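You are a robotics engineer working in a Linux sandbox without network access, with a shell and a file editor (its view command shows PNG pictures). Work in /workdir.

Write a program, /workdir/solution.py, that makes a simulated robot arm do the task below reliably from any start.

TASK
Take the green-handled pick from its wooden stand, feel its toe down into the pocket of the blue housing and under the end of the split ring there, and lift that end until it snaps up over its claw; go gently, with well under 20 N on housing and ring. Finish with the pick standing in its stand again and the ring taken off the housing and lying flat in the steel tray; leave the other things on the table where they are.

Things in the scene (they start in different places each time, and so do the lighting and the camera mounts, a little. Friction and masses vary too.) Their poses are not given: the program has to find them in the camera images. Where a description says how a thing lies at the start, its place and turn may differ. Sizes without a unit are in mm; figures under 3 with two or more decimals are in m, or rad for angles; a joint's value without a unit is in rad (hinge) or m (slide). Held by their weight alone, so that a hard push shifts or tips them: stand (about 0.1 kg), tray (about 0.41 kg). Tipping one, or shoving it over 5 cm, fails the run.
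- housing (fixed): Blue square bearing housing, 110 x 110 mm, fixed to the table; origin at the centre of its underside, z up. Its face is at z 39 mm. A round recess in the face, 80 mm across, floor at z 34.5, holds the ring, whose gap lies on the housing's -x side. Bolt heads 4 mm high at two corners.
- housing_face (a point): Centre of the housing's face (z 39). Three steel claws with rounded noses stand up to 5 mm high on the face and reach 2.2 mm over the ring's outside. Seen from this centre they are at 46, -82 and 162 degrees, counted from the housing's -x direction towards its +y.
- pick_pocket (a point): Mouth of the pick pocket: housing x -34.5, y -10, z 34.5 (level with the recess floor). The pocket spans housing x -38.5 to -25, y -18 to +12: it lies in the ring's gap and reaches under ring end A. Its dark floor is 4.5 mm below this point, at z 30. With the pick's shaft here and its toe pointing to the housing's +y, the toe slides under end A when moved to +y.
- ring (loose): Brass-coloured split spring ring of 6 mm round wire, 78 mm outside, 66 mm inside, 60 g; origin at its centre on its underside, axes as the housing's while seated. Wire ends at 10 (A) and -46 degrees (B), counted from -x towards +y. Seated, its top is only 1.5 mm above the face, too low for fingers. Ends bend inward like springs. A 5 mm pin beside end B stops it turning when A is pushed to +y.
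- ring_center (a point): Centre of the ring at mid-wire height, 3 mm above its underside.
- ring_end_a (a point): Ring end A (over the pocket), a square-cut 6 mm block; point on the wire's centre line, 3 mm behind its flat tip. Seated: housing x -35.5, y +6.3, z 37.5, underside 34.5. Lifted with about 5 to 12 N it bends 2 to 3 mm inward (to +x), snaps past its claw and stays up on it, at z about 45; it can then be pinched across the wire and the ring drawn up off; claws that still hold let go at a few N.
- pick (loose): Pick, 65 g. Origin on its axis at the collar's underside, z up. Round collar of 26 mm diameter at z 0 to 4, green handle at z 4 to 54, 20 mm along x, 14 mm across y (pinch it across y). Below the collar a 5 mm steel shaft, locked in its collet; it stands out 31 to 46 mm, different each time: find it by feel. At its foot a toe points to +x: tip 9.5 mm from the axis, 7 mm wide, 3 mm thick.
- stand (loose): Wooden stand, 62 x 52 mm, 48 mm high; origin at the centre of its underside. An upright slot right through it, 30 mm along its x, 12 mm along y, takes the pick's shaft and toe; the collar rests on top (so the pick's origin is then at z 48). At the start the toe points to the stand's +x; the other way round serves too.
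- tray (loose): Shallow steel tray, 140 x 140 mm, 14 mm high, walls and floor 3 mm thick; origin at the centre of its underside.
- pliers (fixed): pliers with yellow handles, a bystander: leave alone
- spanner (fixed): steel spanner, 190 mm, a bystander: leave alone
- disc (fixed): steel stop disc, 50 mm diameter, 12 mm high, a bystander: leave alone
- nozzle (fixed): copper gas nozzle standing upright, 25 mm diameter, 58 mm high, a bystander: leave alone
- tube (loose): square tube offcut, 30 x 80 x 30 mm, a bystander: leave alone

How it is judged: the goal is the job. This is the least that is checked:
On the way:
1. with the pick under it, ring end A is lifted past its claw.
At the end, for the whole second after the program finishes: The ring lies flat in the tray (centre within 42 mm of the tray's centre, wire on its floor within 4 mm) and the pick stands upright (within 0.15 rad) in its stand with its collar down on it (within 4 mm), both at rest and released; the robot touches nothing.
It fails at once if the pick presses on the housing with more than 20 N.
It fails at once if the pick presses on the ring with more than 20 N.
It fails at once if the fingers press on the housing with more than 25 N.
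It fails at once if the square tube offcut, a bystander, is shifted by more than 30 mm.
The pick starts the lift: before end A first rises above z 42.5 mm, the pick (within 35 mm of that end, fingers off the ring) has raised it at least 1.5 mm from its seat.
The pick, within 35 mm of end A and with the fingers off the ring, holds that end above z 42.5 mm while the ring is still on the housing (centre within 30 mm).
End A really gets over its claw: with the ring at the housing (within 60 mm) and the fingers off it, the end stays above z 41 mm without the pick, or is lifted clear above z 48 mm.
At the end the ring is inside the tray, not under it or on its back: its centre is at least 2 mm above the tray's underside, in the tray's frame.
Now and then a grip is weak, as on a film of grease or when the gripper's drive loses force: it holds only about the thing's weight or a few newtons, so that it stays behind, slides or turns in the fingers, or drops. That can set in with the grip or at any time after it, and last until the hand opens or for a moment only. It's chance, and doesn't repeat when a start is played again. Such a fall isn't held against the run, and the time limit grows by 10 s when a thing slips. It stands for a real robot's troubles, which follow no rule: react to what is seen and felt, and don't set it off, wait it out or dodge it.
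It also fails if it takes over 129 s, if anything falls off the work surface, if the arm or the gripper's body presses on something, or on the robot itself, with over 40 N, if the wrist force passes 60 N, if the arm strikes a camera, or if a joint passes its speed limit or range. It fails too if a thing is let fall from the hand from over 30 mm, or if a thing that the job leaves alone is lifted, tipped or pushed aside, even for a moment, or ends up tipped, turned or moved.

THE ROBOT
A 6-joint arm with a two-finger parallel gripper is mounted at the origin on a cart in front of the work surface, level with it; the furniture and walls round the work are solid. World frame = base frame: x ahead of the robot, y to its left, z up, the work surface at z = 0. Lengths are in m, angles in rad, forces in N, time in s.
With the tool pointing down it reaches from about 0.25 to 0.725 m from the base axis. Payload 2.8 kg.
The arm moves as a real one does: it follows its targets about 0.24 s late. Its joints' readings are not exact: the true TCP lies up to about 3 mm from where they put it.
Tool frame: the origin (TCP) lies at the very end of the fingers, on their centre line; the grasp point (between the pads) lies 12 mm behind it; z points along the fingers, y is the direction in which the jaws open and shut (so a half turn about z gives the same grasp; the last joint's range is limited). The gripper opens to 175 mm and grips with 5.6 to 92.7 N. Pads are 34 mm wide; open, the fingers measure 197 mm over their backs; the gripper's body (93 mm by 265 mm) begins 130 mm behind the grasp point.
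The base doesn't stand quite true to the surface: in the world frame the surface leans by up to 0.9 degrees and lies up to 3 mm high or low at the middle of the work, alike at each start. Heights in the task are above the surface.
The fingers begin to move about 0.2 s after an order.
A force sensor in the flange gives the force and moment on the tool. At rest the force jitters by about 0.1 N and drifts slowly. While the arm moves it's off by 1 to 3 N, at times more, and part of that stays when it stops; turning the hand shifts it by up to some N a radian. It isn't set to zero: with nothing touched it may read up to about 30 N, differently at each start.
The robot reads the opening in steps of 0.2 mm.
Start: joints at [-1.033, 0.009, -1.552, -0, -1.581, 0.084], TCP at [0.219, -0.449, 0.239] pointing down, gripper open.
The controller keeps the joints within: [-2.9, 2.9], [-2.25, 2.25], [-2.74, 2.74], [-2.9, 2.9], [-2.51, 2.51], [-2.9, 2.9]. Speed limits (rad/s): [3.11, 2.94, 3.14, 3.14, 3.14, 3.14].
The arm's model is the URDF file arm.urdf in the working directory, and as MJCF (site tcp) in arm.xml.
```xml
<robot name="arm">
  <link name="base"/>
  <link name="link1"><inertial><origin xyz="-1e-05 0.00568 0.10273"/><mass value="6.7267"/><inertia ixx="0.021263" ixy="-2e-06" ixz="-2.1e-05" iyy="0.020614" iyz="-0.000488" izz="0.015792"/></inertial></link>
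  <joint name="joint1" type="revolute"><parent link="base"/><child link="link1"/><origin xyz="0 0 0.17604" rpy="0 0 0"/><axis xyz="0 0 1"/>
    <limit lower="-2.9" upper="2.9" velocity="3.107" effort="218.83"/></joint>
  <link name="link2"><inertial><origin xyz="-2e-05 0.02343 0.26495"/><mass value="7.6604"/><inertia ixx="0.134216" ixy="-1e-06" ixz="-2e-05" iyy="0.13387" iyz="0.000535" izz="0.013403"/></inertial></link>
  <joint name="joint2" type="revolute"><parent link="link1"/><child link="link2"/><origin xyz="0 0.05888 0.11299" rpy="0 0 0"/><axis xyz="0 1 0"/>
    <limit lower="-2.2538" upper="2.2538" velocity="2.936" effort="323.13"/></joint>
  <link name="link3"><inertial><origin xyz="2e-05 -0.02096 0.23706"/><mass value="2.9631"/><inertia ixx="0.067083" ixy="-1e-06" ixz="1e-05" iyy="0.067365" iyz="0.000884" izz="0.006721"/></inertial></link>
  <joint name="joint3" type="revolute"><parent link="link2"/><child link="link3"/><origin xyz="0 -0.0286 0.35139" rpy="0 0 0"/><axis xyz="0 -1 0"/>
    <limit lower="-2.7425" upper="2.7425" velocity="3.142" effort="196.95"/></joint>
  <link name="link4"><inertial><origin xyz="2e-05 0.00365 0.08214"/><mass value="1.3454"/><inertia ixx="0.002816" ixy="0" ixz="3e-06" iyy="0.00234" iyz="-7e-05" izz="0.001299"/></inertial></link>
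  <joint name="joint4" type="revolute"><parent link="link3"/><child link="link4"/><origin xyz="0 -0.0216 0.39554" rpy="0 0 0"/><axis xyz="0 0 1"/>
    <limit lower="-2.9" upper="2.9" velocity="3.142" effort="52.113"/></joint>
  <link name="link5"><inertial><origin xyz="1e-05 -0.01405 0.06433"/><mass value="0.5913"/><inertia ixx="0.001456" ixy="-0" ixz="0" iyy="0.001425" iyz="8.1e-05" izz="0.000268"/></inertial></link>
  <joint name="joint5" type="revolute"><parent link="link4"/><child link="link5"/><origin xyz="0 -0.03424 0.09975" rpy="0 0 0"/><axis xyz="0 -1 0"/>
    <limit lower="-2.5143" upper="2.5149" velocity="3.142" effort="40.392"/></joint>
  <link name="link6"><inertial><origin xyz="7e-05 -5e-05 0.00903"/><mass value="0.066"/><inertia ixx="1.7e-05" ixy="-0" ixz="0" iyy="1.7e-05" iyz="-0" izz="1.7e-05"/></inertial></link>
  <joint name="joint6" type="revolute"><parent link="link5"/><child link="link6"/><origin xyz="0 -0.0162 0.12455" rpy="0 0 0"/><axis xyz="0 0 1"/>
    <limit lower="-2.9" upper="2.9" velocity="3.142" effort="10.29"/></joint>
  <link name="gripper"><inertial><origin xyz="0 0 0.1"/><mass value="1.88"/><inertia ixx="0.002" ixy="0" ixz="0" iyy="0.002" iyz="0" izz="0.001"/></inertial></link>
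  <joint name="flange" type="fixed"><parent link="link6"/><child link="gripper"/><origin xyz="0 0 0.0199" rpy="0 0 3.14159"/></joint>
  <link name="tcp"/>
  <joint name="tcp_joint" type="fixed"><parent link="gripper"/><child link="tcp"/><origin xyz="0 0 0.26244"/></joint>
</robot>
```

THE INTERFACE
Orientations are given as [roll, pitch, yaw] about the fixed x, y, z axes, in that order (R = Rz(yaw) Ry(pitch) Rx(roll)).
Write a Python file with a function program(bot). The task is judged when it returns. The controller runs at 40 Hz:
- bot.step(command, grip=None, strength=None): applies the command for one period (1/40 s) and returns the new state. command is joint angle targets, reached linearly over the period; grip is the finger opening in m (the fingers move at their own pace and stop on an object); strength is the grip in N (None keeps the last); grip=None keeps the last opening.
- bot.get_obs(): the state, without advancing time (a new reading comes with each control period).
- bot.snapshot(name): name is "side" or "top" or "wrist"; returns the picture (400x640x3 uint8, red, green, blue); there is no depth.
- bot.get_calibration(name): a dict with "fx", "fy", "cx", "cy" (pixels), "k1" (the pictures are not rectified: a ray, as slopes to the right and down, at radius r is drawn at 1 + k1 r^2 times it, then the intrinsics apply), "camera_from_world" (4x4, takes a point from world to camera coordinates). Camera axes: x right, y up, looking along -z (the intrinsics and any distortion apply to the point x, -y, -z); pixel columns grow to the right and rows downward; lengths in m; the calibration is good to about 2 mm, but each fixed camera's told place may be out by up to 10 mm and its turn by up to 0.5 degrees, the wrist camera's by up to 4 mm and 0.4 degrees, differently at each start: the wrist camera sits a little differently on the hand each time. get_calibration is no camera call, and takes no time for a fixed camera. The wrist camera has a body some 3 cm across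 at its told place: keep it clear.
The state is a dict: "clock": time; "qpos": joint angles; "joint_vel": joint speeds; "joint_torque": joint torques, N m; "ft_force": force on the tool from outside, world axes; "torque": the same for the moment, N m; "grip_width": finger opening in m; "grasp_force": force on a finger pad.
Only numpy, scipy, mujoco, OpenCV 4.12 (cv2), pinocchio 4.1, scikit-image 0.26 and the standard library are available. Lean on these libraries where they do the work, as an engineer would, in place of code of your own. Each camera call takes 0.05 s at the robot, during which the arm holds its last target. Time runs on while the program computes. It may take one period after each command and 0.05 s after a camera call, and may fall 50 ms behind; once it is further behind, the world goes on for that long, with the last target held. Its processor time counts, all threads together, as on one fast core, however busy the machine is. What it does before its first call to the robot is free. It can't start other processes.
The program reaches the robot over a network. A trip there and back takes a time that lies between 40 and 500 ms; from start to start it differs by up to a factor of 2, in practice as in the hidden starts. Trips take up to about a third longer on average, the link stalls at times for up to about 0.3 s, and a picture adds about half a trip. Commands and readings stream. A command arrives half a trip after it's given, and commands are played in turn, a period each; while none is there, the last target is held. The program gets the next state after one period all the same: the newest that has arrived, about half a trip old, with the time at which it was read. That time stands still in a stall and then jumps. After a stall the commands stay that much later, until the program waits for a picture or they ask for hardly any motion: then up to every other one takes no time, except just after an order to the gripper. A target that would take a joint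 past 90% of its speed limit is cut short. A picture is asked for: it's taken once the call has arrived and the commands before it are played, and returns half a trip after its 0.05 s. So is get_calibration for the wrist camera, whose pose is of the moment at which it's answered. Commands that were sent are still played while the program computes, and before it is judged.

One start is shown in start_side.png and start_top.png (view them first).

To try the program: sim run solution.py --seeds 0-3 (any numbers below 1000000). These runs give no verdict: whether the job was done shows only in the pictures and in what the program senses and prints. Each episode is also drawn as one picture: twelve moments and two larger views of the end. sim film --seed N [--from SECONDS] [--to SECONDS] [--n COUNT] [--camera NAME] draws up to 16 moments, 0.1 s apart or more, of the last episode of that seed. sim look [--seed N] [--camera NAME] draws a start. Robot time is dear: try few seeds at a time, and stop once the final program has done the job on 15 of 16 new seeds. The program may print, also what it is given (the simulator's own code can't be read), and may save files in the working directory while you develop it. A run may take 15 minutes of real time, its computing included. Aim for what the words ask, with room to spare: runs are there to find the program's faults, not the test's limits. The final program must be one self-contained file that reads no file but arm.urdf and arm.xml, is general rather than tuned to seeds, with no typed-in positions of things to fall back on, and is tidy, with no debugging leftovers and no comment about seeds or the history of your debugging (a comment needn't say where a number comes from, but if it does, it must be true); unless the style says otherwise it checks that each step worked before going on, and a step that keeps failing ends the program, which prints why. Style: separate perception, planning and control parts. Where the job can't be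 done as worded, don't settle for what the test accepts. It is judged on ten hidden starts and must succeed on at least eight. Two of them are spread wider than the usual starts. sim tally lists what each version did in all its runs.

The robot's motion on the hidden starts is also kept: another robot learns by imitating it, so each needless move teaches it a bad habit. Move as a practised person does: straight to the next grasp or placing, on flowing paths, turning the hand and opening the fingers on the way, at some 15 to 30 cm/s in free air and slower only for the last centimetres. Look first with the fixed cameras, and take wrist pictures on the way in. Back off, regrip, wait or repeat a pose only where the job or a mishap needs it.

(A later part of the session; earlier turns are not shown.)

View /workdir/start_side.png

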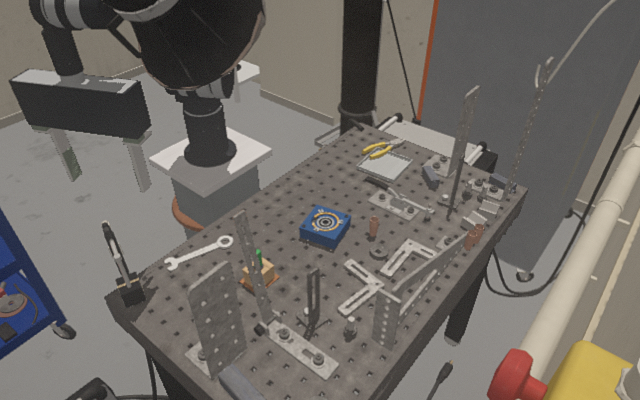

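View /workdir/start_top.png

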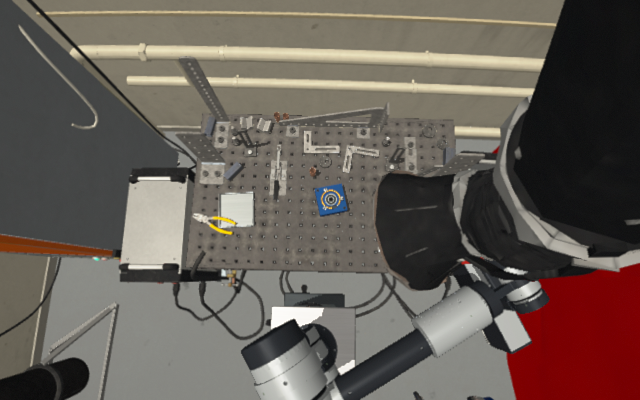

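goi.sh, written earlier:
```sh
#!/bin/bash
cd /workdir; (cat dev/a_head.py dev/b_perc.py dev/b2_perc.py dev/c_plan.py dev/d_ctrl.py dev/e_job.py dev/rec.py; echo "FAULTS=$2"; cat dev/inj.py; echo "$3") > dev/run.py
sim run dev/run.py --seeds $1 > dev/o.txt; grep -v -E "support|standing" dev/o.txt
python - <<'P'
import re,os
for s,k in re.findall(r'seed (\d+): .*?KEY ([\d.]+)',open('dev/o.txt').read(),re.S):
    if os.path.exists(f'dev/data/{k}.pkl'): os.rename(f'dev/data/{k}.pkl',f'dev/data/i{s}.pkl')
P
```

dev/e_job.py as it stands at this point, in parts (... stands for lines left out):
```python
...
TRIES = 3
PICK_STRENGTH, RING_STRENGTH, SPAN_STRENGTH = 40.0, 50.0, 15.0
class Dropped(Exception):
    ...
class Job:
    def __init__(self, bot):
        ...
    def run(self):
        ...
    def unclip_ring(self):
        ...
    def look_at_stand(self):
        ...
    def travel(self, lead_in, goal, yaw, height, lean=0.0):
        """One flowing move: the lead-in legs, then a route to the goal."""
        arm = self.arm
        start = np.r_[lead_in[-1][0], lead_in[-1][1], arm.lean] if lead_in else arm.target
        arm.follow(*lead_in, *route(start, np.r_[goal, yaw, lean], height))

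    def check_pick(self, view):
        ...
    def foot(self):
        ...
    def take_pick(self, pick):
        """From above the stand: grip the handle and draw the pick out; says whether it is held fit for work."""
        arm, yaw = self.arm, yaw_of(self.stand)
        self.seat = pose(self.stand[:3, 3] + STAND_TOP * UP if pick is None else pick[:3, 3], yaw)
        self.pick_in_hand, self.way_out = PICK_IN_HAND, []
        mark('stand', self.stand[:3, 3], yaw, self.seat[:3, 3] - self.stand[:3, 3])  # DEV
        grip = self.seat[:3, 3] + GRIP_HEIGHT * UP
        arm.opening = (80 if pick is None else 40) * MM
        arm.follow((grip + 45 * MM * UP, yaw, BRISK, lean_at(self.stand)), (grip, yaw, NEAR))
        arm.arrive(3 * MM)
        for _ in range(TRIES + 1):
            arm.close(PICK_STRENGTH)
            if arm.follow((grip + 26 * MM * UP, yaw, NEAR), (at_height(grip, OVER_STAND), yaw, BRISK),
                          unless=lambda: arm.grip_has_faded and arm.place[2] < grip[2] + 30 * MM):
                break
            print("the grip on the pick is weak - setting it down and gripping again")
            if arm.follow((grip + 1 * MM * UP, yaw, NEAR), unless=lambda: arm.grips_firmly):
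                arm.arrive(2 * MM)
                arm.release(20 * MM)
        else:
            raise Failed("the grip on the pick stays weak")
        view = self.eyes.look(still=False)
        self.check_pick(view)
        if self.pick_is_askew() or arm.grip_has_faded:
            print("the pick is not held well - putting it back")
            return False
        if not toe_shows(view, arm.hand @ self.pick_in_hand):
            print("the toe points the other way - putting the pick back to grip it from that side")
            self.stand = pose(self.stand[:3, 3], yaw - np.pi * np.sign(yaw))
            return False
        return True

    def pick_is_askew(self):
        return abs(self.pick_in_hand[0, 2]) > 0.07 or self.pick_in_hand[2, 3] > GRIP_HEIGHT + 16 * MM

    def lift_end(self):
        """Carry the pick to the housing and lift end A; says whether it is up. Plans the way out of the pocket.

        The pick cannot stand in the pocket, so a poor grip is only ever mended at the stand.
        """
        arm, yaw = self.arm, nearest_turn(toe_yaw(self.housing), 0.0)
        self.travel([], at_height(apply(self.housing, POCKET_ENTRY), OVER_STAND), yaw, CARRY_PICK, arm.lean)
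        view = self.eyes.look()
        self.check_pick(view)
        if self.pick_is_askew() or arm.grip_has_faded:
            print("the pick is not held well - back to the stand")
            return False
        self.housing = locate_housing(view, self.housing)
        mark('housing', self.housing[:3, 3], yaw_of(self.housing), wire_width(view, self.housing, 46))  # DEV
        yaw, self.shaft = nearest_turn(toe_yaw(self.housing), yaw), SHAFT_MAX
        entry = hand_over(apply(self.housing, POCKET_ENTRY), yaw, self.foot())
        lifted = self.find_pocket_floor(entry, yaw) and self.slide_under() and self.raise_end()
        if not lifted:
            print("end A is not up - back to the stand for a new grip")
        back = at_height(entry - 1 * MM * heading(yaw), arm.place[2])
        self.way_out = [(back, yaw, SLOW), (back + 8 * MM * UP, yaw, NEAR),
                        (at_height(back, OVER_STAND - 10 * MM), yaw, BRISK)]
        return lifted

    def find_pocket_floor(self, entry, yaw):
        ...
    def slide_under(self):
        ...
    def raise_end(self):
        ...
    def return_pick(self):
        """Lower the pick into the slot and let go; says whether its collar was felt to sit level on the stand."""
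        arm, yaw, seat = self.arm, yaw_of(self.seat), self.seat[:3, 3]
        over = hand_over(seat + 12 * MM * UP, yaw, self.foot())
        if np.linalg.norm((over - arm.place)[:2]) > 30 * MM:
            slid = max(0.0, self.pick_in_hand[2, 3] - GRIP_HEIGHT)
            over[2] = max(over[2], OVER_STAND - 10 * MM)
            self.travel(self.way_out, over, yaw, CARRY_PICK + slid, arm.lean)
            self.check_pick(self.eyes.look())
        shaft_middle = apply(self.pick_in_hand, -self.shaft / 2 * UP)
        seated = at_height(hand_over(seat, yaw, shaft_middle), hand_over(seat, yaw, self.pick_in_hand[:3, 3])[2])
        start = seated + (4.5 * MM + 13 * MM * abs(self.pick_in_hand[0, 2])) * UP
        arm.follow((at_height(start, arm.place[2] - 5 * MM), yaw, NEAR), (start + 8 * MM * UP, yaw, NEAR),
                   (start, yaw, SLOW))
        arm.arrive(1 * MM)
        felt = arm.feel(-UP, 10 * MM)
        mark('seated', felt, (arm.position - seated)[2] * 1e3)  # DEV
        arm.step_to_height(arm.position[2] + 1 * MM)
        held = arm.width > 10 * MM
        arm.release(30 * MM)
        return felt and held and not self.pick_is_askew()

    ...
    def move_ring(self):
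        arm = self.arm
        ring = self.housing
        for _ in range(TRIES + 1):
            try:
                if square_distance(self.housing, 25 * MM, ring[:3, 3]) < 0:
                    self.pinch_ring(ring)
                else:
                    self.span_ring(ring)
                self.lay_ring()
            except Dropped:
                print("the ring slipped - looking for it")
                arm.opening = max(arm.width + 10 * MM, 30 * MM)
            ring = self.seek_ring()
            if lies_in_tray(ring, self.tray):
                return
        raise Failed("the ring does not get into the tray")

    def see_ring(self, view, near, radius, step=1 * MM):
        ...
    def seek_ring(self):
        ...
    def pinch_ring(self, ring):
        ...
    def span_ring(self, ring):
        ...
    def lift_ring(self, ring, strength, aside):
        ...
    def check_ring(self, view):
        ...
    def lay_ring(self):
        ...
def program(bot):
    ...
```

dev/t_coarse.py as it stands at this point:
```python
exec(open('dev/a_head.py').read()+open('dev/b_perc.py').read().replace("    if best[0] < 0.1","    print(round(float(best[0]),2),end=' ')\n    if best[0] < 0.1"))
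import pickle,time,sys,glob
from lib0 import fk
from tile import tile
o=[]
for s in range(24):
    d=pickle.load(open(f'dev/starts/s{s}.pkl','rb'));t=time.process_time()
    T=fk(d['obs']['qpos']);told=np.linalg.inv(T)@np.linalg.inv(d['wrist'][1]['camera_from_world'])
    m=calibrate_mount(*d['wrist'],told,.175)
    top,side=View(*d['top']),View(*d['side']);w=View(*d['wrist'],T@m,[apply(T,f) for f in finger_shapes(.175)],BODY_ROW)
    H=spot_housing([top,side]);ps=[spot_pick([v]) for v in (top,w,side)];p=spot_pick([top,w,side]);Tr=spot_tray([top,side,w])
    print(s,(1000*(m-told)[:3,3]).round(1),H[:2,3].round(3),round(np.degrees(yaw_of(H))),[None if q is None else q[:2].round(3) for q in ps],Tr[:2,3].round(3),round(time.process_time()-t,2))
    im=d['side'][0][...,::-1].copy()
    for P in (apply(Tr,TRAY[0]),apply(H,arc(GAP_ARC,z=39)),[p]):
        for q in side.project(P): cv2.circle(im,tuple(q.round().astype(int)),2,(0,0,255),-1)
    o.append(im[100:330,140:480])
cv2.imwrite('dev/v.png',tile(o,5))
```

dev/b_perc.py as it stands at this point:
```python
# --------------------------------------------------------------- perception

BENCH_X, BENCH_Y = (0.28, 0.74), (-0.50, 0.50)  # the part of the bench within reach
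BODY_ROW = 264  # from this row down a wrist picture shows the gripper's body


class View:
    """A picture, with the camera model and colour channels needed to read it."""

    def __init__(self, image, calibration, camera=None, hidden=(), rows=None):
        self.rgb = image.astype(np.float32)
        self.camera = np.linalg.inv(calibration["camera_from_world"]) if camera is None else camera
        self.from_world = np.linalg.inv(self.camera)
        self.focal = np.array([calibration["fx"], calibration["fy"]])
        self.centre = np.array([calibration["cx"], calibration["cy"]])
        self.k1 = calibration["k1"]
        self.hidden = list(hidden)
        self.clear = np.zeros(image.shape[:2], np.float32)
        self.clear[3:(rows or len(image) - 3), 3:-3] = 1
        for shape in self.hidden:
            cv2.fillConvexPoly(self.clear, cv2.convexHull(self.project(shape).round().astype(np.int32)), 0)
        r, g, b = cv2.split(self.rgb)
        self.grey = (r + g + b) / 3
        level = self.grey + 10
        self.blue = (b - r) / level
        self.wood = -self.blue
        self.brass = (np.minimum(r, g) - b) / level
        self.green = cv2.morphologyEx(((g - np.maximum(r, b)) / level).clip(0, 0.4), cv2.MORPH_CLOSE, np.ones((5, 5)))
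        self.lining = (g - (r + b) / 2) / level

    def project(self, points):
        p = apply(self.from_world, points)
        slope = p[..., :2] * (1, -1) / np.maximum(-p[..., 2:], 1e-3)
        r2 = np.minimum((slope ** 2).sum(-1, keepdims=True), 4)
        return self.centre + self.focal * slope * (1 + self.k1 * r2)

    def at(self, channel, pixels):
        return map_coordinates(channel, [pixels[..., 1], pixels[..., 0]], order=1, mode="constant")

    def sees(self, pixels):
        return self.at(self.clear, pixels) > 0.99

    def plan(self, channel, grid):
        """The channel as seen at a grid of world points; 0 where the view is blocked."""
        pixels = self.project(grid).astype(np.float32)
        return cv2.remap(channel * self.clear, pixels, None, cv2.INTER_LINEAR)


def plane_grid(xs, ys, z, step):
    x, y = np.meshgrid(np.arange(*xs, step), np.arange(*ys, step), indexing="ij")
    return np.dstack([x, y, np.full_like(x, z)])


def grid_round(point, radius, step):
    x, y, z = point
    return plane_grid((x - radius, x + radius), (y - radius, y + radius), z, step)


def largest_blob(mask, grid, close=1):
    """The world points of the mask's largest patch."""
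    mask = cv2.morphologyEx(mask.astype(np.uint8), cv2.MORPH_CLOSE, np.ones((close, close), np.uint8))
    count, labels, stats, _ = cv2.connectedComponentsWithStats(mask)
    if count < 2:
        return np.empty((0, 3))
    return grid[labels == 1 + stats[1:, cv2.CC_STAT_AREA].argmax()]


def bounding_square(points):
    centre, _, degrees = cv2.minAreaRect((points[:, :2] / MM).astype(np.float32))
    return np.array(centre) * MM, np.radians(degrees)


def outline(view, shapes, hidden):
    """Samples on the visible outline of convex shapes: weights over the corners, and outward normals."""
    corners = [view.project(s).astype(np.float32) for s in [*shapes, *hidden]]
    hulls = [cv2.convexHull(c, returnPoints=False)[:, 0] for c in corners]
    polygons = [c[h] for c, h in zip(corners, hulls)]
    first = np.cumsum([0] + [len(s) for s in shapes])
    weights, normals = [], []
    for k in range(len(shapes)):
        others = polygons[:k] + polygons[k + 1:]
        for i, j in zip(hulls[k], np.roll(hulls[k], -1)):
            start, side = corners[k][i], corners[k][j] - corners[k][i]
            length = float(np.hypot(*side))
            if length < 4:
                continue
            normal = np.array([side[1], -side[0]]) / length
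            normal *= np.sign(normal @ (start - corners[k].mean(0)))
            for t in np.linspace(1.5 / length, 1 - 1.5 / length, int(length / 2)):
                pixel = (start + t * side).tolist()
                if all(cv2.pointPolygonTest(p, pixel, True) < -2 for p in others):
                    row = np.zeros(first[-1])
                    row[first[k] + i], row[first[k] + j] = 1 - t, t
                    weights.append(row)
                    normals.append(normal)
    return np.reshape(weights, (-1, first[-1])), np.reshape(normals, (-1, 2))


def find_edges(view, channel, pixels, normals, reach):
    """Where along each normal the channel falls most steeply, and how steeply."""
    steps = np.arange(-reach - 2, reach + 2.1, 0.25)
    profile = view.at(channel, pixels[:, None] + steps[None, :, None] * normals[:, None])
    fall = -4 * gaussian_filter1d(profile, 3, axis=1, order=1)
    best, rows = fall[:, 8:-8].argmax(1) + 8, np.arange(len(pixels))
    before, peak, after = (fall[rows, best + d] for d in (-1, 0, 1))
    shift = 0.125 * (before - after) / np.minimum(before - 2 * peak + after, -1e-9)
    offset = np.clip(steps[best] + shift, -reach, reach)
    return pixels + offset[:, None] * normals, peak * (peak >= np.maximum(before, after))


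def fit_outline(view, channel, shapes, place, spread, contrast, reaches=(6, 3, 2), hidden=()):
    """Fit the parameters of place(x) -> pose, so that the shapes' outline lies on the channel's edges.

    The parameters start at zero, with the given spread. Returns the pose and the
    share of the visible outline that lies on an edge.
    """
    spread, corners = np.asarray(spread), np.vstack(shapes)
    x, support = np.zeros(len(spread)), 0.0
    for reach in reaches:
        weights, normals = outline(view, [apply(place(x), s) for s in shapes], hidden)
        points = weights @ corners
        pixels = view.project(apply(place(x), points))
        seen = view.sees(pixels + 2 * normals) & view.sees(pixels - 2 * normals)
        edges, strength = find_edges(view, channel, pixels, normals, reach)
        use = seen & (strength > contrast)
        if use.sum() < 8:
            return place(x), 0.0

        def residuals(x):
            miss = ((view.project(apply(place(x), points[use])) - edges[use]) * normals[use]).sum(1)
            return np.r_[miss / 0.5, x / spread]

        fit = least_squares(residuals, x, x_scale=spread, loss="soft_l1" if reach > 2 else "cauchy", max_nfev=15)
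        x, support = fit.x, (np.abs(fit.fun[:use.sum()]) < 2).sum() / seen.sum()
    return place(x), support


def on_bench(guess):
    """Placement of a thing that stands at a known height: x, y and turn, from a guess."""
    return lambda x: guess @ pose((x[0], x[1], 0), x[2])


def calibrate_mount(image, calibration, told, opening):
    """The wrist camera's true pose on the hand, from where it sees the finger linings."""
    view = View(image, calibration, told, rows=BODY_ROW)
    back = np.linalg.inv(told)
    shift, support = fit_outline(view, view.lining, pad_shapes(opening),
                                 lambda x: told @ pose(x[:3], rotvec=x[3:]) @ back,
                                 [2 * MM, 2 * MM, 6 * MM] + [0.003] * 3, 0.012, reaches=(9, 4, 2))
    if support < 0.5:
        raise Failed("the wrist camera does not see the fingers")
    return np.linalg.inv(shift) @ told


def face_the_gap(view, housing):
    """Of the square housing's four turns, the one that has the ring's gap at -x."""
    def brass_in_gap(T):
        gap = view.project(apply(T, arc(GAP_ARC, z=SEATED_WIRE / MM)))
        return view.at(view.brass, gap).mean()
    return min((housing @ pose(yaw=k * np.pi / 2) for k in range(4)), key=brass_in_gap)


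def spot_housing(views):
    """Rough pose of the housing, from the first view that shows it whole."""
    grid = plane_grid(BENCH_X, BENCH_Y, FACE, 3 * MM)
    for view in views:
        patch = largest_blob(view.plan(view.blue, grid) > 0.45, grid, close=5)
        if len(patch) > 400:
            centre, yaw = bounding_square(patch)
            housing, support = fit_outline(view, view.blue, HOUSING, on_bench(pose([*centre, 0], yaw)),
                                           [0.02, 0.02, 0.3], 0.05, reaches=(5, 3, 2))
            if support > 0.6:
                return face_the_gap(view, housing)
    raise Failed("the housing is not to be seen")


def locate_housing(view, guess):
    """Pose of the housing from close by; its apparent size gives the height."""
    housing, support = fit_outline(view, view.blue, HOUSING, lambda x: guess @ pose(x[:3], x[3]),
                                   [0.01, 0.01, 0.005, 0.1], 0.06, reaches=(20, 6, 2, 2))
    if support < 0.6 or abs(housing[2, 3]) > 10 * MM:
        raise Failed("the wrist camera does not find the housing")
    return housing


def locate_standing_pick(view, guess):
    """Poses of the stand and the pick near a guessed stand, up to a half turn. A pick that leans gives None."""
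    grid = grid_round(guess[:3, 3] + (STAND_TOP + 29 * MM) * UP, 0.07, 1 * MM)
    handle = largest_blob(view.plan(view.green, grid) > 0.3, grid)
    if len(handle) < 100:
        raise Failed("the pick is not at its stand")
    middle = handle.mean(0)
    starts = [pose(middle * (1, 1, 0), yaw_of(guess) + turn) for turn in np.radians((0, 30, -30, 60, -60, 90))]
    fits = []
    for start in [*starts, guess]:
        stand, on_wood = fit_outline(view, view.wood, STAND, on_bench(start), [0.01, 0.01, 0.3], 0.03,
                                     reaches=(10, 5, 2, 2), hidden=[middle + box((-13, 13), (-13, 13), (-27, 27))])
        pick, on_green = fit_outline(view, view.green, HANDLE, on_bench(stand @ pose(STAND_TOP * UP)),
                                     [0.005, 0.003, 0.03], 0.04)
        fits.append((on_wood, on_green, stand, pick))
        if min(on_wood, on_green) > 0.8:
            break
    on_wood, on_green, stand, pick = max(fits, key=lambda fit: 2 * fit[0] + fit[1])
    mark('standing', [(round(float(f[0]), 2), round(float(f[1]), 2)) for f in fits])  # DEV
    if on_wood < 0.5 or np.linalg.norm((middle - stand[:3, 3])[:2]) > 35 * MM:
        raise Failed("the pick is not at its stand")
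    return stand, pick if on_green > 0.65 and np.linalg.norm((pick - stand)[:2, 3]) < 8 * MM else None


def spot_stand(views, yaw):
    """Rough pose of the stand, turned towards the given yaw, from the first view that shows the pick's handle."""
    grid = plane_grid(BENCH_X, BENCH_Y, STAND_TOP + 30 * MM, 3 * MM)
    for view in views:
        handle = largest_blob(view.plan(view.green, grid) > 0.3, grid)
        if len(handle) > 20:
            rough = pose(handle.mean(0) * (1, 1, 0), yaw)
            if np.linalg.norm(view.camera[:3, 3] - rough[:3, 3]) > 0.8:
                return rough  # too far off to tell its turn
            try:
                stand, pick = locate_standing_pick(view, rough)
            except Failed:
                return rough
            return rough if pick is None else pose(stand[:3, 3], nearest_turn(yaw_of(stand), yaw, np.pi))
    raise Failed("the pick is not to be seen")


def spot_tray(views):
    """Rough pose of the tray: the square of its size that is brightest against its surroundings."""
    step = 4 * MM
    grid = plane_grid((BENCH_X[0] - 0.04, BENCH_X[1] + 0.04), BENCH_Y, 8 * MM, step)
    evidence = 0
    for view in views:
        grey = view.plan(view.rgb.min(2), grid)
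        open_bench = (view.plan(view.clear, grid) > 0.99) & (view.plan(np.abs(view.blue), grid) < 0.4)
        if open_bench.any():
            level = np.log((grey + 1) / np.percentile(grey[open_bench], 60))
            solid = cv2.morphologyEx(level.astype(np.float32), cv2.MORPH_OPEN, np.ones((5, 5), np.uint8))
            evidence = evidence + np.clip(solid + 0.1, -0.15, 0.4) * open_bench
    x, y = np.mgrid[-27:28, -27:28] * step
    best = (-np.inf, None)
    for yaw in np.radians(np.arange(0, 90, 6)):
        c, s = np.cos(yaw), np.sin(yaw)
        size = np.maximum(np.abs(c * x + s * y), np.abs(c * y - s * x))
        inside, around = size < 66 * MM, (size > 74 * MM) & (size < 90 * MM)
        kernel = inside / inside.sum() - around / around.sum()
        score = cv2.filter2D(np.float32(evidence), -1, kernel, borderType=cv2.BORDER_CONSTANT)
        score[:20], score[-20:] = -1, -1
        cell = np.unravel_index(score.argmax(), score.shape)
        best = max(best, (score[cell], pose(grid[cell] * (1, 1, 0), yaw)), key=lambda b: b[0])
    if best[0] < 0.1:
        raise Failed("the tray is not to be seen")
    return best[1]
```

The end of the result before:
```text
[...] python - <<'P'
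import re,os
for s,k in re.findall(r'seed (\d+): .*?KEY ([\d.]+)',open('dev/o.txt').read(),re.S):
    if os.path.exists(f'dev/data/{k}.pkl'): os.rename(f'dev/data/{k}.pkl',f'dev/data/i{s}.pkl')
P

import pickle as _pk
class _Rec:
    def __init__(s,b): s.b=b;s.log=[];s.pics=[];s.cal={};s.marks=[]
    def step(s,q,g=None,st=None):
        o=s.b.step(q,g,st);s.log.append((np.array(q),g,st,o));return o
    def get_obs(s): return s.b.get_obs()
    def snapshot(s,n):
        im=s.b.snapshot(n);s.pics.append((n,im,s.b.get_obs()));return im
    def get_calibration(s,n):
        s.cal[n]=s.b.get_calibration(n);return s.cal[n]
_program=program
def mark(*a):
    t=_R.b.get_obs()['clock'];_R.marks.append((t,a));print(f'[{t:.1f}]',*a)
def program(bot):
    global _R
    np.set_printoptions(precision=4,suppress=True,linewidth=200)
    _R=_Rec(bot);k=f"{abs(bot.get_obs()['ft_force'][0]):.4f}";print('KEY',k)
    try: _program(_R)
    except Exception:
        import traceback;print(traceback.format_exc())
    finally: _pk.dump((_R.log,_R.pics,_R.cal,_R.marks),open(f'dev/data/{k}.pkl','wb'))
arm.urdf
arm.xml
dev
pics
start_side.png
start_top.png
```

```bash
cd /workdir; python - <<'E'
def sub(f,a,b):
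    s=open(f).read(); assert s.count(a)==1,(f,a); open(f,'w').write(s.replace(a,b))
sub('dev/e_job.py','''        if self.pick_is_askew() or arm.grip_has_faded:
            print("the pick is not held well - putting''','''        if self.pick_is_askew(0.11) or arm.grip_has_faded:
            print("the pick is not held well - putting''')
sub('dev/e_job.py','''        if self.pick_is_askew() or arm.grip_has_faded:
            print("the pick is not held well - back''','''        if self.pick_is_askew(0.07) or arm.grip_has_faded:
            print("the pick is not held well - back''')
sub('dev/e_job.py','not self.pick_is_askew()','not self.pick_is_askew(0.08)')
sub('dev/e_job.py','''    def pick_is_askew(self):
        return abs(self.pick_in_hand[0, 2]) > 0.07 or''','''    def pick_is_askew(self, angle):
        """Whether the pick has swung by more than the angle, or slid far down, in the fingers."""
        return abs(self.pick_in_hand[0, 2]) > angle or''')
E
dev/goi.sh 5 "[]" "
_ss=spot_stand
def spot_stand(v,y):
    s=_ss(v,y);return pose(s[:3,3],yaw_of(s)-np.pi)
"
```

```text
seed 5: ran (76.25 s, 1.68 s of it while the program computed)
  peaks (forces smoothed over 0.04 s; joint_speed as a share of its limit): {'wrist_N': 10.03, 'joint_speed': 0.45}
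  printed:
    KEY 1.9925
    [2.3] route (0, 0, (0.25, 0.75)) 0.161152324077724
    [7.1] stand [0.4269 0.2486 0.    ] -1.498586166642764 [-0.0016  0.0003  0.048 ]
    [11.1] held [-0.0546  0.     13.1569] 0.1
    [11.1] toe 0.92189455
    the toe points the other way - putting the pick back to grip it from that side
    [15.4] seated True 0.9177686636320792
    [16.1] route (0, 0, (0.25, 0.75)) 0.133882636107447
    [20.6] stand [0.4255 0.2482 0.    ] 1.64220898364584 [-0.0002  0.0005  0.048 ]
    [24.7] held [-0.0867 -0.     13.1463] 0.1
    [24.7] toe 0.06707335
    [24.7] route (0, 0, (0.25, 0.75)) 0.15149184019059692
    [27.4] held [ 0.024  -0.     13.2053] -0.0
    [27.4] housing [0.4906 0.0117 0.0005] 0.1476605058407677 0.0035
    [35.5] floor; shaft 39.43747315299087
    [41.0] slid 9.055799586190934 -0.0009889835042853345
    [46.8] lifted False 0.00475
    [46.8] held [-0.1422 -0.     13.6558] 0.2
    [46.8] route (0, 0, (0.25, 0.75)) 0.1514309329722049
    [50.3] held [-0.105  -0.     13.0886] 0.2
    [54.8] seated True 0.9764097741786076
    [55.4] route (0, 0, (0.25, 0.75)) 0.14688221842712929
    [58.6] ring [-1.304   2.4171 43.    ] 3.6 0.31156948 0.00475
    [64.4] held ring 0.004805 0.0067638114879030875
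    [64.4] route (0, 0, (0.25, 0.75)) 0.14169679547801434
    [67.0] held ring 0.004805 0.0067638114879030875
    [67.0] tray [ 0.4793 -0.1688  0.0006] [ 0.4427 -0.1725  0.0036] 1.4660765716752373 0.1407827248847527
    [71.6] let go at 2.4672284383306806
    [74.5] see False [ 0.4777 -0.1675  0.0066] 0.3085254
    [74.5] see True [ 0.4747 -0.166   0.0436] 0.10470099
    done: the ring lies in the tray and the pick is in its stand
seed 5 drawn, picture: /workdir/pics/film_65_5.png
1 run
```

```bash
cd /workdir; python - <<'E'
def sub(f,a,b):
    s=open(f).read(); assert s.count(a)==1,(f,a); open(f,'w').write(s.replace(a,b))
sub('dev/b_perc.py','''        self.hidden = list(hidden)
''','')
sub('dev/b_perc.py','for shape in self.hidden:','for shape in hidden:')
sub('dev/e_job.py','''        arm = self.arm
        ring = self.housing
''','''        """Bring the ring from wherever it lies into the tray."""
        arm, ring = self.arm, self.housing  # a seated ring has the housing's axes
''')
E
cat > dev/build.sh <<'E'
#!/bin/bash
cd /workdir; cat dev/{a_head,b_perc,b2_perc,c_plan,d_ctrl,e_job}.py | grep -v '# DEV' > solution.py
python - <<'P'
import ast,re,collections
s=open('solution.py').read();t=ast.parse(s)
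names=collections.Counter(re.findall(r'[A-Za-z_]\w*',s))
defs=set()
for n in ast.walk(t):
    if isinstance(n,(ast.FunctionDef,ast.ClassDef)):defs.add(n.name)
    if isinstance(n,ast.Name) and isinstance(n.ctx,ast.Store):defs.add(n.id)
    if isinstance(n,ast.Attribute) and isinstance(n.ctx,ast.Store):defs.add(n.attr)
print('once:',[d for d in defs if names[d]<2])
for f in ast.walk(t):
    if isinstance(f,ast.FunctionDef):
        st={n.id for n in ast.walk(f) if isinstance(n,ast.Name) and isinstance(n.ctx,ast.Store)}|{a.arg for a in f.args.args}
        ld={n.id for n in ast.walk(f) if isinstance(n,ast.Name) and isinstance(n.ctx,ast.Load)}
        if st-ld-{'_','self'}:print(f.name,st-ld)
print('long:',[i+1 for i,l in enumerate(s.split('\n')) if len(l)>120],'mark' in names,len(s.split('\n')))
print([m.start() for m in re.finditer(r'\n\n\n\n',s)],[l for l in re.findall(r'[^\n]\n\n?(?:def|class) \w+',s)])
P
E
chmod +x dev/build.sh; dev/build.sh; grep -n '#' solution.py | grep -v '^[0-9]*:# ---'
```

```text
once: ['program', 'POCKET_FLOOR']
long: [] False 1095
[] ['s\n\ndef pose', 'l\n\nclass Kinematics']
88:BENCH_X, BENCH_Y = (0.28, 0.74), (-0.50, 0.50)  # the part of the bench within reach
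89:BODY_ROW = 264  # from this row down a wrist picture shows the gripper's body
301:                return rough  # too far off to tell its turn
404:    score[wire[..., 2].mean(1) < -12 * MM] = -1  # a ring does not swing upward
416:FAST, BRISK, NEAR, SLOW = 0.28, 0.15, 0.07, 0.025  # hand speeds, from free air to in among things
418:GRIP_HEIGHT = 14 * MM  # fingertips above the pick's origin
420:OVER_STAND = STAND_TOP + 82 * MM  # the fingertips clear the handle, and a held pick clears the stand
421:CARRY_PICK, CARRY_RING = 146 * MM, 110 * MM  # what is held clears the low things on the bench
422:POCKET_ENTRY = np.array([-33.5, -9.5, 30]) * MM  # where the foot of the shaft meets the pocket's floor
427:LEAN_PIVOT = 30 * MM  # the hand leans about its closing axis, this far behind the fingertips
428:# The bench's own tall furniture, the same at every start: upright sheets from (x, y) to (x, y), up to z.
430:    ((612, -365), (612, -425), 380), ((612, -365), (640, -365), 380),  # leaning bracket
431:    ((650, -460), (650, -560), 310), ((700, 400), (700, 510), 310),  # angle plates
432:    ((720, -290), (720, -360), 185),  # hold-down clamp
791:    # the pick
959:    # the ring
963:        arm, ring = self.arm, self.housing  # a seated ring has the housing's axes
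```

```bash
cd /workdir; sed -i '/^POCKET_FLOOR/d' dev/a_head.py; dev/build.sh; sim run solution.py --seeds 100-103
```

```text
once: ['program']
long: [] False 1094
[] ['s\n\ndef pose', 'l\n\nclass Kinematics']
seed 100: ran (62.82 s, 0.96 s of it while the program computed)
  peaks (forces smoothed over 0.04 s; joint_speed as a share of its limit): {'wrist_N': 10.85, 'joint_speed': 0.24}
  printed:
    done: the ring lies in the tray and the pick is in its stand
seed 101: ran (65.53 s, 1.17 s of it while the program computed)
  peaks (forces smoothed over 0.04 s; joint_speed as a share of its limit): {'wrist_N': 11.28, 'joint_speed': 0.42}
  printed:
    done: the ring lies in the tray and the pick is in its stand
seed 102: ran (66.39 s, 0.73 s of it while the program computed)
  peaks (forces smoothed over 0.04 s; joint_speed as a share of its limit): {'wrist_N': 13.48, 'joint_speed': 0.42}
  printed:
    done: the ring lies in the tray and the pick is in its stand
seed 103: ran (57.89 s, 0.76 s of it while the program computed)
  peaks (forces smoothed over 0.04 s; joint_speed as a share of its limit): {'wrist_N': 10.73, 'joint_speed': 0.23}
  printed:
    done: the ring lies in the tray and the pick is in its stand
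seed 100 drawn, picture: /workdir/pics/film_69_100.png
seed 101 drawn, picture: /workdir/pics/film_69_101.png
seed 102 drawn, picture: /workdir/pics/film_69_102.png
seed 103 drawn, picture: /workdir/pics/film_69_103.png
4 run
```

```bash
cd /workdir; cat > dev/ends.py <<'E'
import sys,glob,cv2,numpy as np,os
rows=[]
for s in sys.argv[1:]:
    f=max(glob.glob(f'pics/film_*_{s}.png'),key=os.path.getmtime);im=cv2.imread(f)
    side=cv2.resize(im[450:675,900:1200],(600,450),interpolation=cv2.INTER_CUBIC)
    r=np.hstack([side,im[675:1125]]);cv2.putText(r,s,(500,40),0,1.2,(0,255,255),2);rows.append(r)
cv2.imwrite('dev/v.png',np.vstack(rows))
E
python dev/ends.py 100 101 102 103
```

View /workdir/dev/v.png

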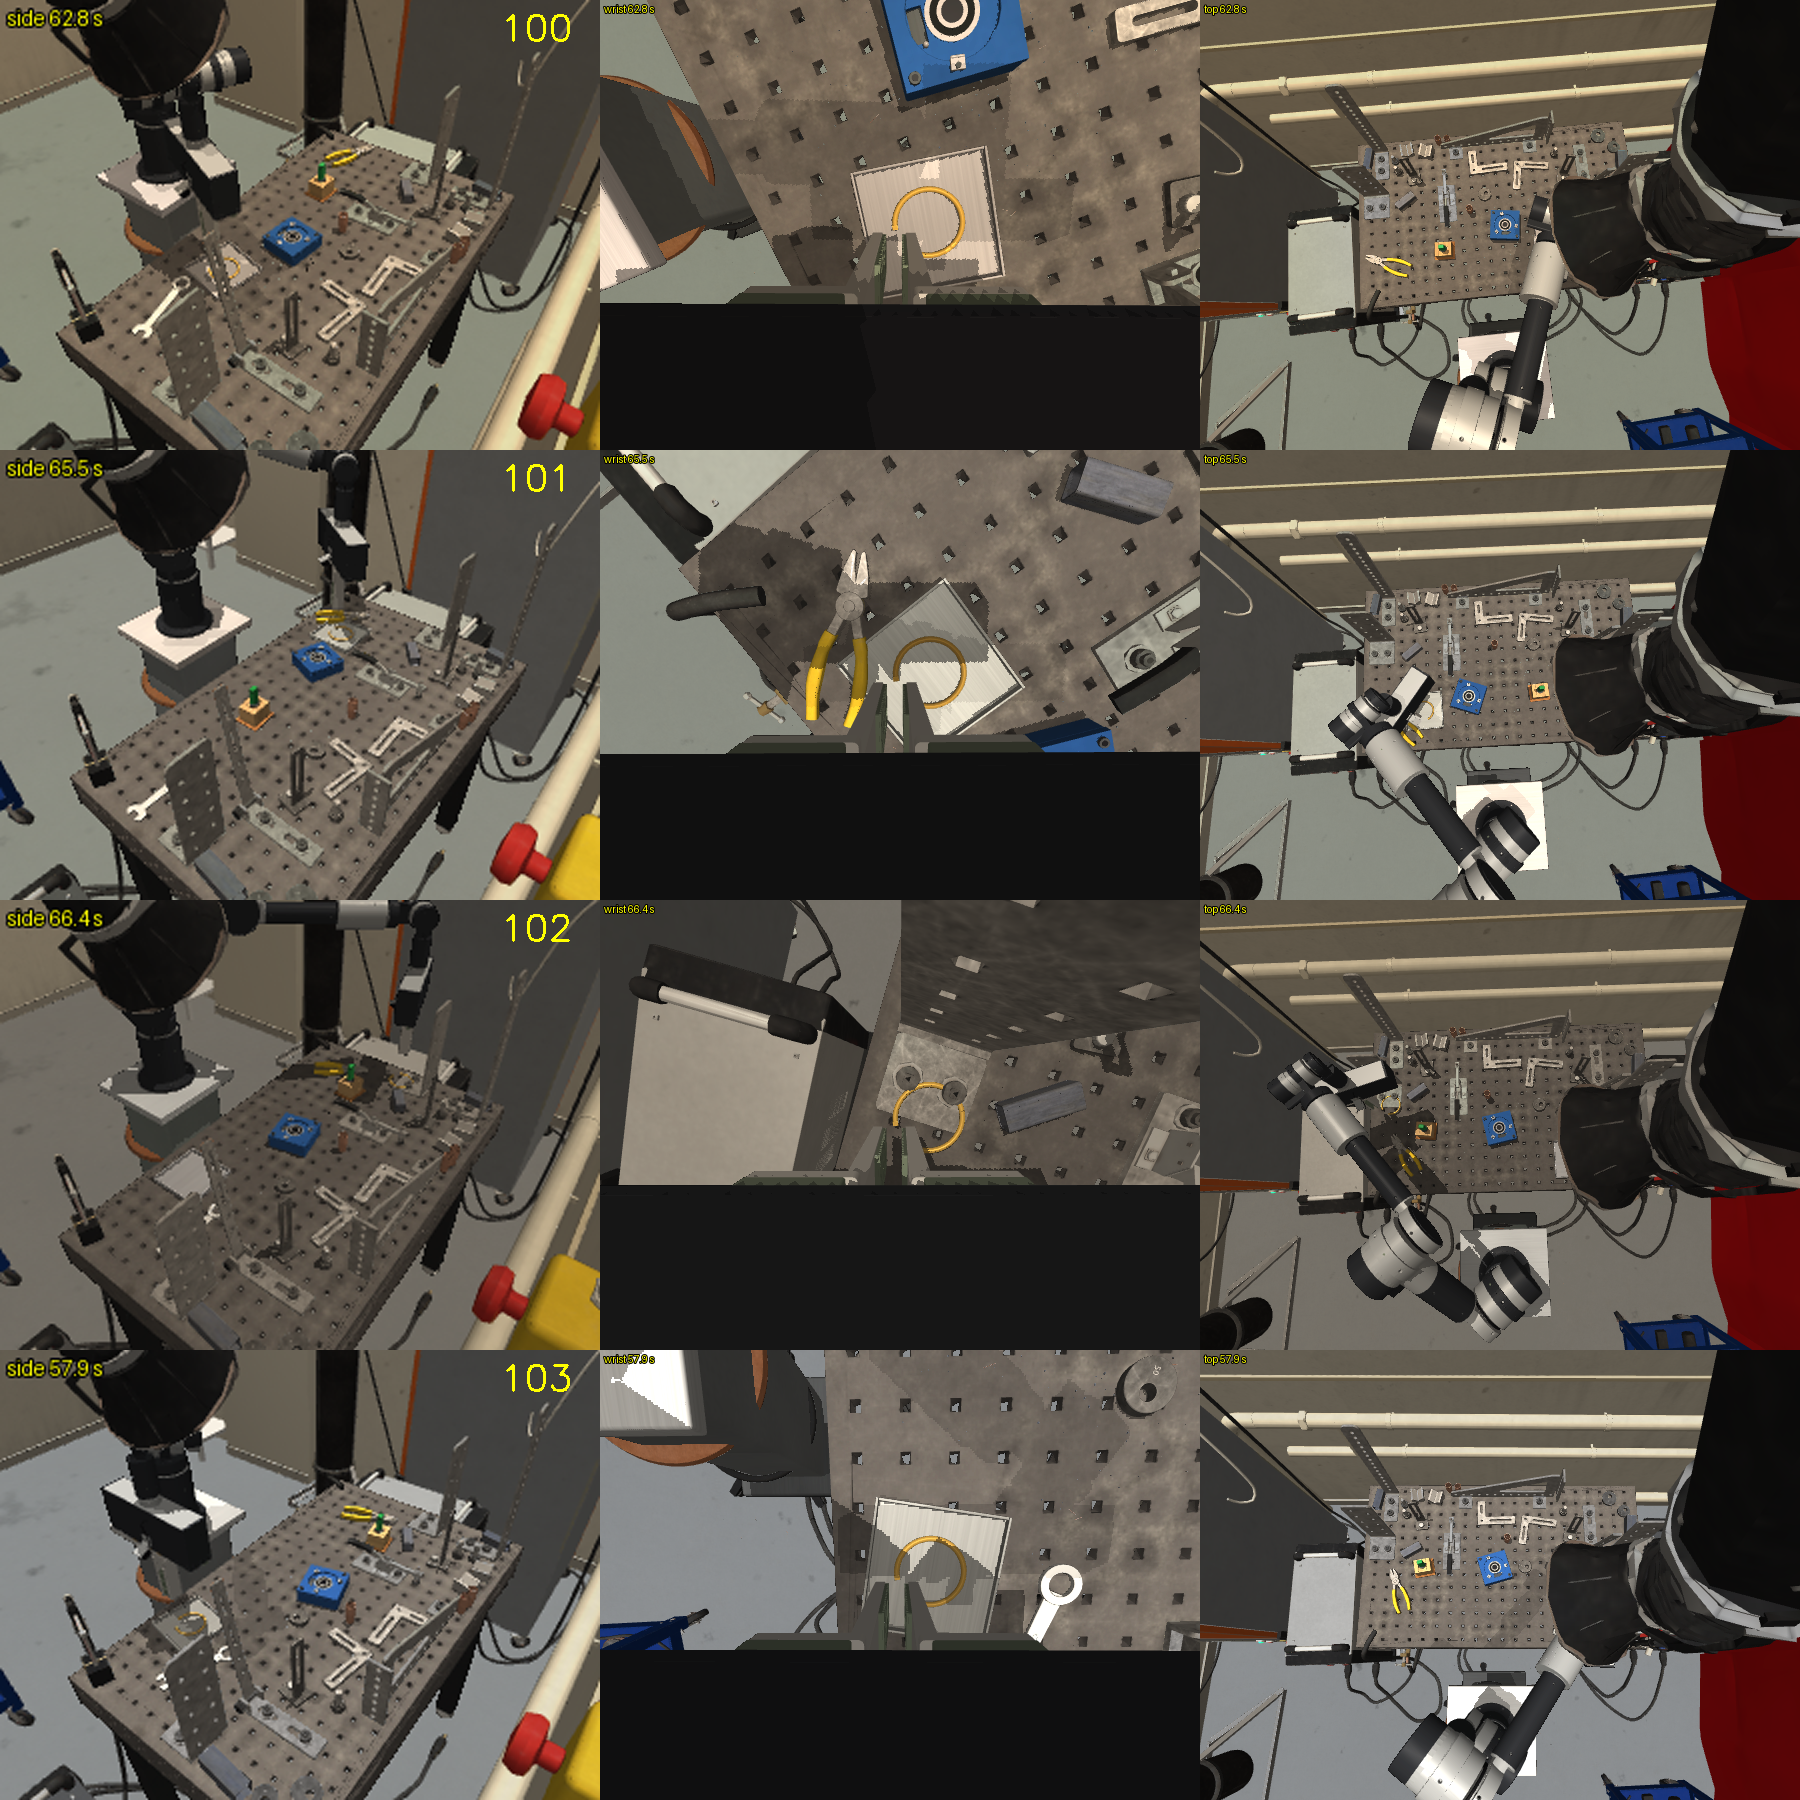

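```bash
cd /workdir; ls dev dev/data | head -220 | tr '\n' ' '; echo; cat dev/t1.py 2>/dev/null | head -40; sim look --seed 102 --camera side
```

```text
dev: a_head.py b2_perc.py b_perc.py build.sh c_plan.py core.py d_ctrl.py data e_job.py ends.py go.sh goi.sh inj.py j.py lib0.py looks o.txt p0.py p1.py p2.py padcal.py pics.py plot.py rec.py rect.py run.py slips.py standcal.py starts t2.py t3.py t4.py t5.py t6.py t7.py t_coarse.py t_side.png t_top.png tile.py tri.py v.png v2.png v3.png x1.py x2.py  dev/data: i12.pkl i4.pkl i5.pkl p0_17992162823.pkl p0_17992162828.pkl p1.pkl p3.pkl r0.pkl r1.pkl r10.pkl r11.pkl r112.pkl r12.pkl r13.pkl r17.pkl r18.pkl r2.pkl r20.pkl r22.pkl r3.pkl r33.pkl r4.pkl r40.pkl r5.pkl r6.pkl r7.pkl r73.pkl r8.pkl r9.pkl x0.pkl 
picture: /workdir/pics/look_259.png
```

```bash
cd /workdir; ls dev/starts | tr '\n' ' '; echo; ls dev/looks | tr '\n' ' '; echo; cat dev/t_coarse.py; for f in t3 t4 t5; do echo "--$f"; cat dev/$f.py; done; cat dev/p2.py; sim look --help
```

View /workdir/pics/look_259.png

```text
s0.pkl s1.pkl s10.pkl s11.pkl s12.pkl s13.pkl s14.pkl s15.pkl s16.pkl s17.pkl s18.pkl s19.pkl s2.pkl s20.pkl s21.pkl s22.pkl s23.pkl s3.pkl s4.pkl s5.pkl s6.pkl s7.pkl s8.pkl s9.pkl 
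side_0.png side_1.png side_10.png side_11.png side_12.png side_13.png side_14.png side_15.png side_16.png side_17.png side_18.png side_19.png side_2.png side_20.png side_21.png side_22.png side_23.png side_24.png side_25.png side_26.png side_27.png side_28.png side_29.png side_3.png side_30.png side_31.png side_32.png side_33.png side_34.png side_35.png side_36.png side_37.png side_38.png side_39.png side_4.png side_40.png side_41.png side_42.png side_43.png side_44.png side_45.png side_46.png side_47.png side_48.png side_49.png side_5.png side_50.png side_51.png side_52.png side_53.png side_54.png side_55.png side_56.png side_57.png side_58.png side_59.png side_6.png side_60.png side_61.png side_62.png side_63.png side_64.png side_65.png side_66.png side_67.png side_68.png side_69.png side_7.png side_70.png side_71.png side_72.png side_73.png side_74.png side_75.png side_76.png side_77.png side_78.png side_79.png side_8.png side_80.png side_81.png side_82.png side_83.png side_9.png top_0.png top_1.png top_10.png top_11.png top_12.png top_13.png top_14.png top_15.png top_16.png top_17.png top_18.png top_19.png top_2.png top_20.png top_21.png top_22.png top_23.png top_24.png top_25.png top_26.png top_27.png top_28.png top_29.png top_3.png top_30.png top_31.png top_32.png top_33.png top_34.png top_35.png top_36.png top_37.png top_38.png top_39.png top_4.png top_40.png top_41.png top_42.png top_43.png top_44.png top_45.png top_46.png top_47.png top_48.png top_49.png top_5.png top_50.png top_51.png top_52.png top_53.png top_54.png top_55.png top_56.png top_57.png top_58.png top_59.png top_6.png top_60.png top_61.png top_62.png top_63.png top_64.png top_65.png top_66.png top_67.png top_68.png top_69.png top_7.png top_70.png top_71.png top_72.png top_73.png top_74.png top_75.png top_76.png top_77.png top_78.png top_79.png top_8.png top_80.png top_81.png top_82.png top_83.png top_9.png wrist_0.png wrist_1.png wrist_10.png wrist_11.png wrist_12.png wrist_13.png wrist_14.png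 wrist_15.png wrist_16.png wrist_17.png wrist_18.png wrist_19.png wrist_2.png wrist_20.png wrist_21.png wrist_22.png wrist_23.png wrist_24.png wrist_25.png wrist_26.png wrist_27.png wrist_28.png wrist_29.png wrist_3.png wrist_30.png wrist_31.png wrist_32.png wrist_33.png wrist_34.png wrist_35.png wrist_36.png wrist_37.png wrist_38.png wrist_39.png wrist_4.png wrist_40.png wrist_41.png wrist_42.png wrist_43.png wrist_44.png wrist_45.png wrist_46.png wrist_47.png wrist_48.png wrist_49.png wrist_5.png wrist_50.png wrist_51.png wrist_52.png wrist_53.png wrist_54.png wrist_55.png wrist_56.png wrist_57.png wrist_58.png wrist_59.png wrist_6.png wrist_60.png wrist_61.png wrist_62.png wrist_63.png wrist_64.png wrist_65.png wrist_66.png wrist_67.png wrist_68.png wrist_69.png wrist_7.png wrist_70.png wrist_71.png wrist_72.png wrist_73.png wrist_74.png wrist_75.png wrist_76.png wrist_77.png wrist_78.png wrist_79.png wrist_8.png wrist_80.png wrist_81.png wrist_82.png wrist_83.png wrist_9.png 
exec(open('dev/a_head.py').read()+open('dev/b_perc.py').read().replace("    if best[0] < 0.1","    print(round(float(best[0]),2),end=' ')\n    if best[0] < 0.1"))
import pickle,time,sys,glob
from lib0 import fk
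from tile import tile
o=[]
for s in range(24):
    d=pickle.load(open(f'dev/starts/s{s}.pkl','rb'));t=time.process_time()
    T=fk(d['obs']['qpos']);told=np.linalg.inv(T)@np.linalg.inv(d['wrist'][1]['camera_from_world'])
    m=calibrate_mount(*d['wrist'],told,.175)
    top,side=View(*d['top']),View(*d['side']);w=View(*d['wrist'],T@m,[apply(T,f) for f in finger_shapes(.175)],BODY_ROW)
    H=spot_housing([top,side]);ps=[spot_pick([v]) for v in (top,w,side)];p=spot_pick([top,w,side]);Tr=spot_tray([top,side,w])
    print(s,(1000*(m-told)[:3,3]).round(1),H[:2,3].round(3),round(np.degrees(yaw_of(H))),[None if q is None else q[:2].round(3) for q in ps],Tr[:2,3].round(3),round(time.process_time()-t,2))
    im=d['side'][0][...,::-1].copy()
    for P in (apply(Tr,TRAY[0]),apply(H,arc(GAP_ARC,z=39)),[p]):
        for q in side.project(P): cv2.circle(im,tuple(q.round().astype(int)),2,(0,0,255),-1)
    o.append(im[100:330,140:480])
cv2.imwrite('dev/v.png',tile(o,5))
--t3
from t2 import *
import t2
t2.mark=lambda *a:print(*a,end=' | ')
for n in [1,2,3,4,5,6,7,8,9,10,11,12,13,17,18,20,22]:
    V=load(f'r{n}');print('\n',n,end=' ')
    S,P=locate_standing_pick(V[1],pose(V[1].hand[:3,3]*(1,1,0),yaw_of(V[1].hand)));print((np.linalg.inv(S)@P)[:2,3]*1e3,end=' ')
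    for v in V[2:5]:
        if n==2:break
        e=v.hand@pose((0,0,.014),rotvec=(np.pi,0,0));p=locate_held_pick(v,e)
        if p is not None: d=np.linalg.inv(v.hand)@p;print((d[2,3]*1e3).round(1),np.degrees(d[0,2]).round(1),end=' ')
    v=V[2];pk=v.hand@pose((0,0,.012),rotvec=(np.pi,0,0))
    print([round(float(v.at(v.wood,v.project(apply(pk,box((x,),(-1,1),(-34,))))).mean()),2) for x in (8,17)],end='')
V=load('r9');print(locate_standing_pick(V[3],pose(V[3].hand[:3,3]*(1,1,0),yaw_of(V[3].hand))))
--t4
from t2 import *
from tile import tile
o=[]
for n in (10,1):
    v=load(f'r{n}')[1];c=lambda x:cv2.resize(np.ascontiguousarray(x[130:270,245:385]),(630,630),interpolation=cv2.INTER_CUBIC)
    g=lambda x:cv2.cvtColor(np.clip(x*250+30,0,255).astype(np.uint8),cv2.COLOR_GRAY2BGR)
    im=v.rgb[...,::-1].astype(np.uint8).copy();S,P=locate_standing_pick(v,v.hand[:3,3]*(1,1,0))
    for q in v.project(apply(S,np.vstack(STAND))): im[int(round(q[1])),int(round(q[0]))]=(0,0,255)
    o+=[c(im),c(g(v.wood)),c(g(v.brass-v.wood/1.4+.3))]
cv2.imwrite('dev/v.png',tile(o,3))
--t5
from t2 import *
from tile import tile
D=[pickle.load(open(f'dev/starts/s{s}.pkl','rb')) for s in range(24)]
for s,d in enumerate(D):
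    a=spot_housing([View(*d['top'])])
    try: b=spot_housing([View(*d['side'])]);e=np.linalg.inv(a)@b;print((e[:2,3]*1e3).round(),round(np.degrees(yaw_of(e))),end='; ')
    except Failed: print('FAIL',end='; ')
print()
cal={n:dict(D[0][n][1]) for n in('top','side','wrist')}
for n in('top','side'):
    P=np.array([np.linalg.inv(d[n][1]['camera_from_world']) for d in D]);cal[n]['camera_from_world']=np.linalg.inv(pose(P[:,:3,3].mean(0),rotvec=Rotation.from_matrix(P[:,:3,:3]).mean().as_rotvec()))
T=fk(D[0]['obs']['qpos']);told=np.linalg.inv(cal['wrist']['camera_from_world']@T);o=[]
for s in range(24,84):
    im={n:cv2.imread(f'dev/looks/{n}_{s}.png')[...,::-1] for n in cal}
    try:
        m=calibrate_mount(im['wrist'],cal['wrist'],told,.175)
        top,side=View(im['top'],cal['top']),View(im['side'],cal['side']);w=View(im['wrist'],cal['wrist'],T@m,[apply(T,f) for f in finger_shapes(.175)],BODY_ROW)
        H=spot_housing([top,side]);p=spot_pick([w,top,side]);Tr=spot_tray([top,side,w])
        print(s,(1000*(m-told)[:3,3]).round(1),H[:2,3].round(2),round(np.degrees(yaw_of(H))),p[:2].round(2),Tr[:2,3].round(2))
    except Failed as e: print(s,'FAIL',e)
print('---')
for s in range(84):
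    im=cv2.imread(f'dev/looks/wrist_{s}.png')[...,::-1]
    m=calibrate_mount(im,cal['wrist'],told,.175);w=View(im,cal['wrist'],T@m,[apply(T,f) for f in finger_shapes(.175)],BODY_ROW)
    try: p=spot_pick([w])
    except Failed: continue
    if p[1]>-.27 or p[0]<.46: continue
    try: S,P=locate_standing_pick(w,pose(p,np.pi/2));print(s,p[:2],S[:2,3],round(np.degrees(yaw_of(S))),P is not None)
    except Failed as e: print(s,p,e)
import pickle,time
def program(bot):
    o=bot.get_obs();d={n:(bot.snapshot(n),bot.get_calibration(n)) for n in ['side','top','wrist']};d['obs']=o
    k=f"{abs(o['ft_force'][0]):.4f}";print(k)
    pickle.dump(d,open(f'dev/starts/{k}.pkl','wb'))
usage: sim look [-h] [--seed SEED] [--camera CAMERA]

options:
  -h, --help       show this help message and exit
  --seed SEED
  --camera CAMERA
```

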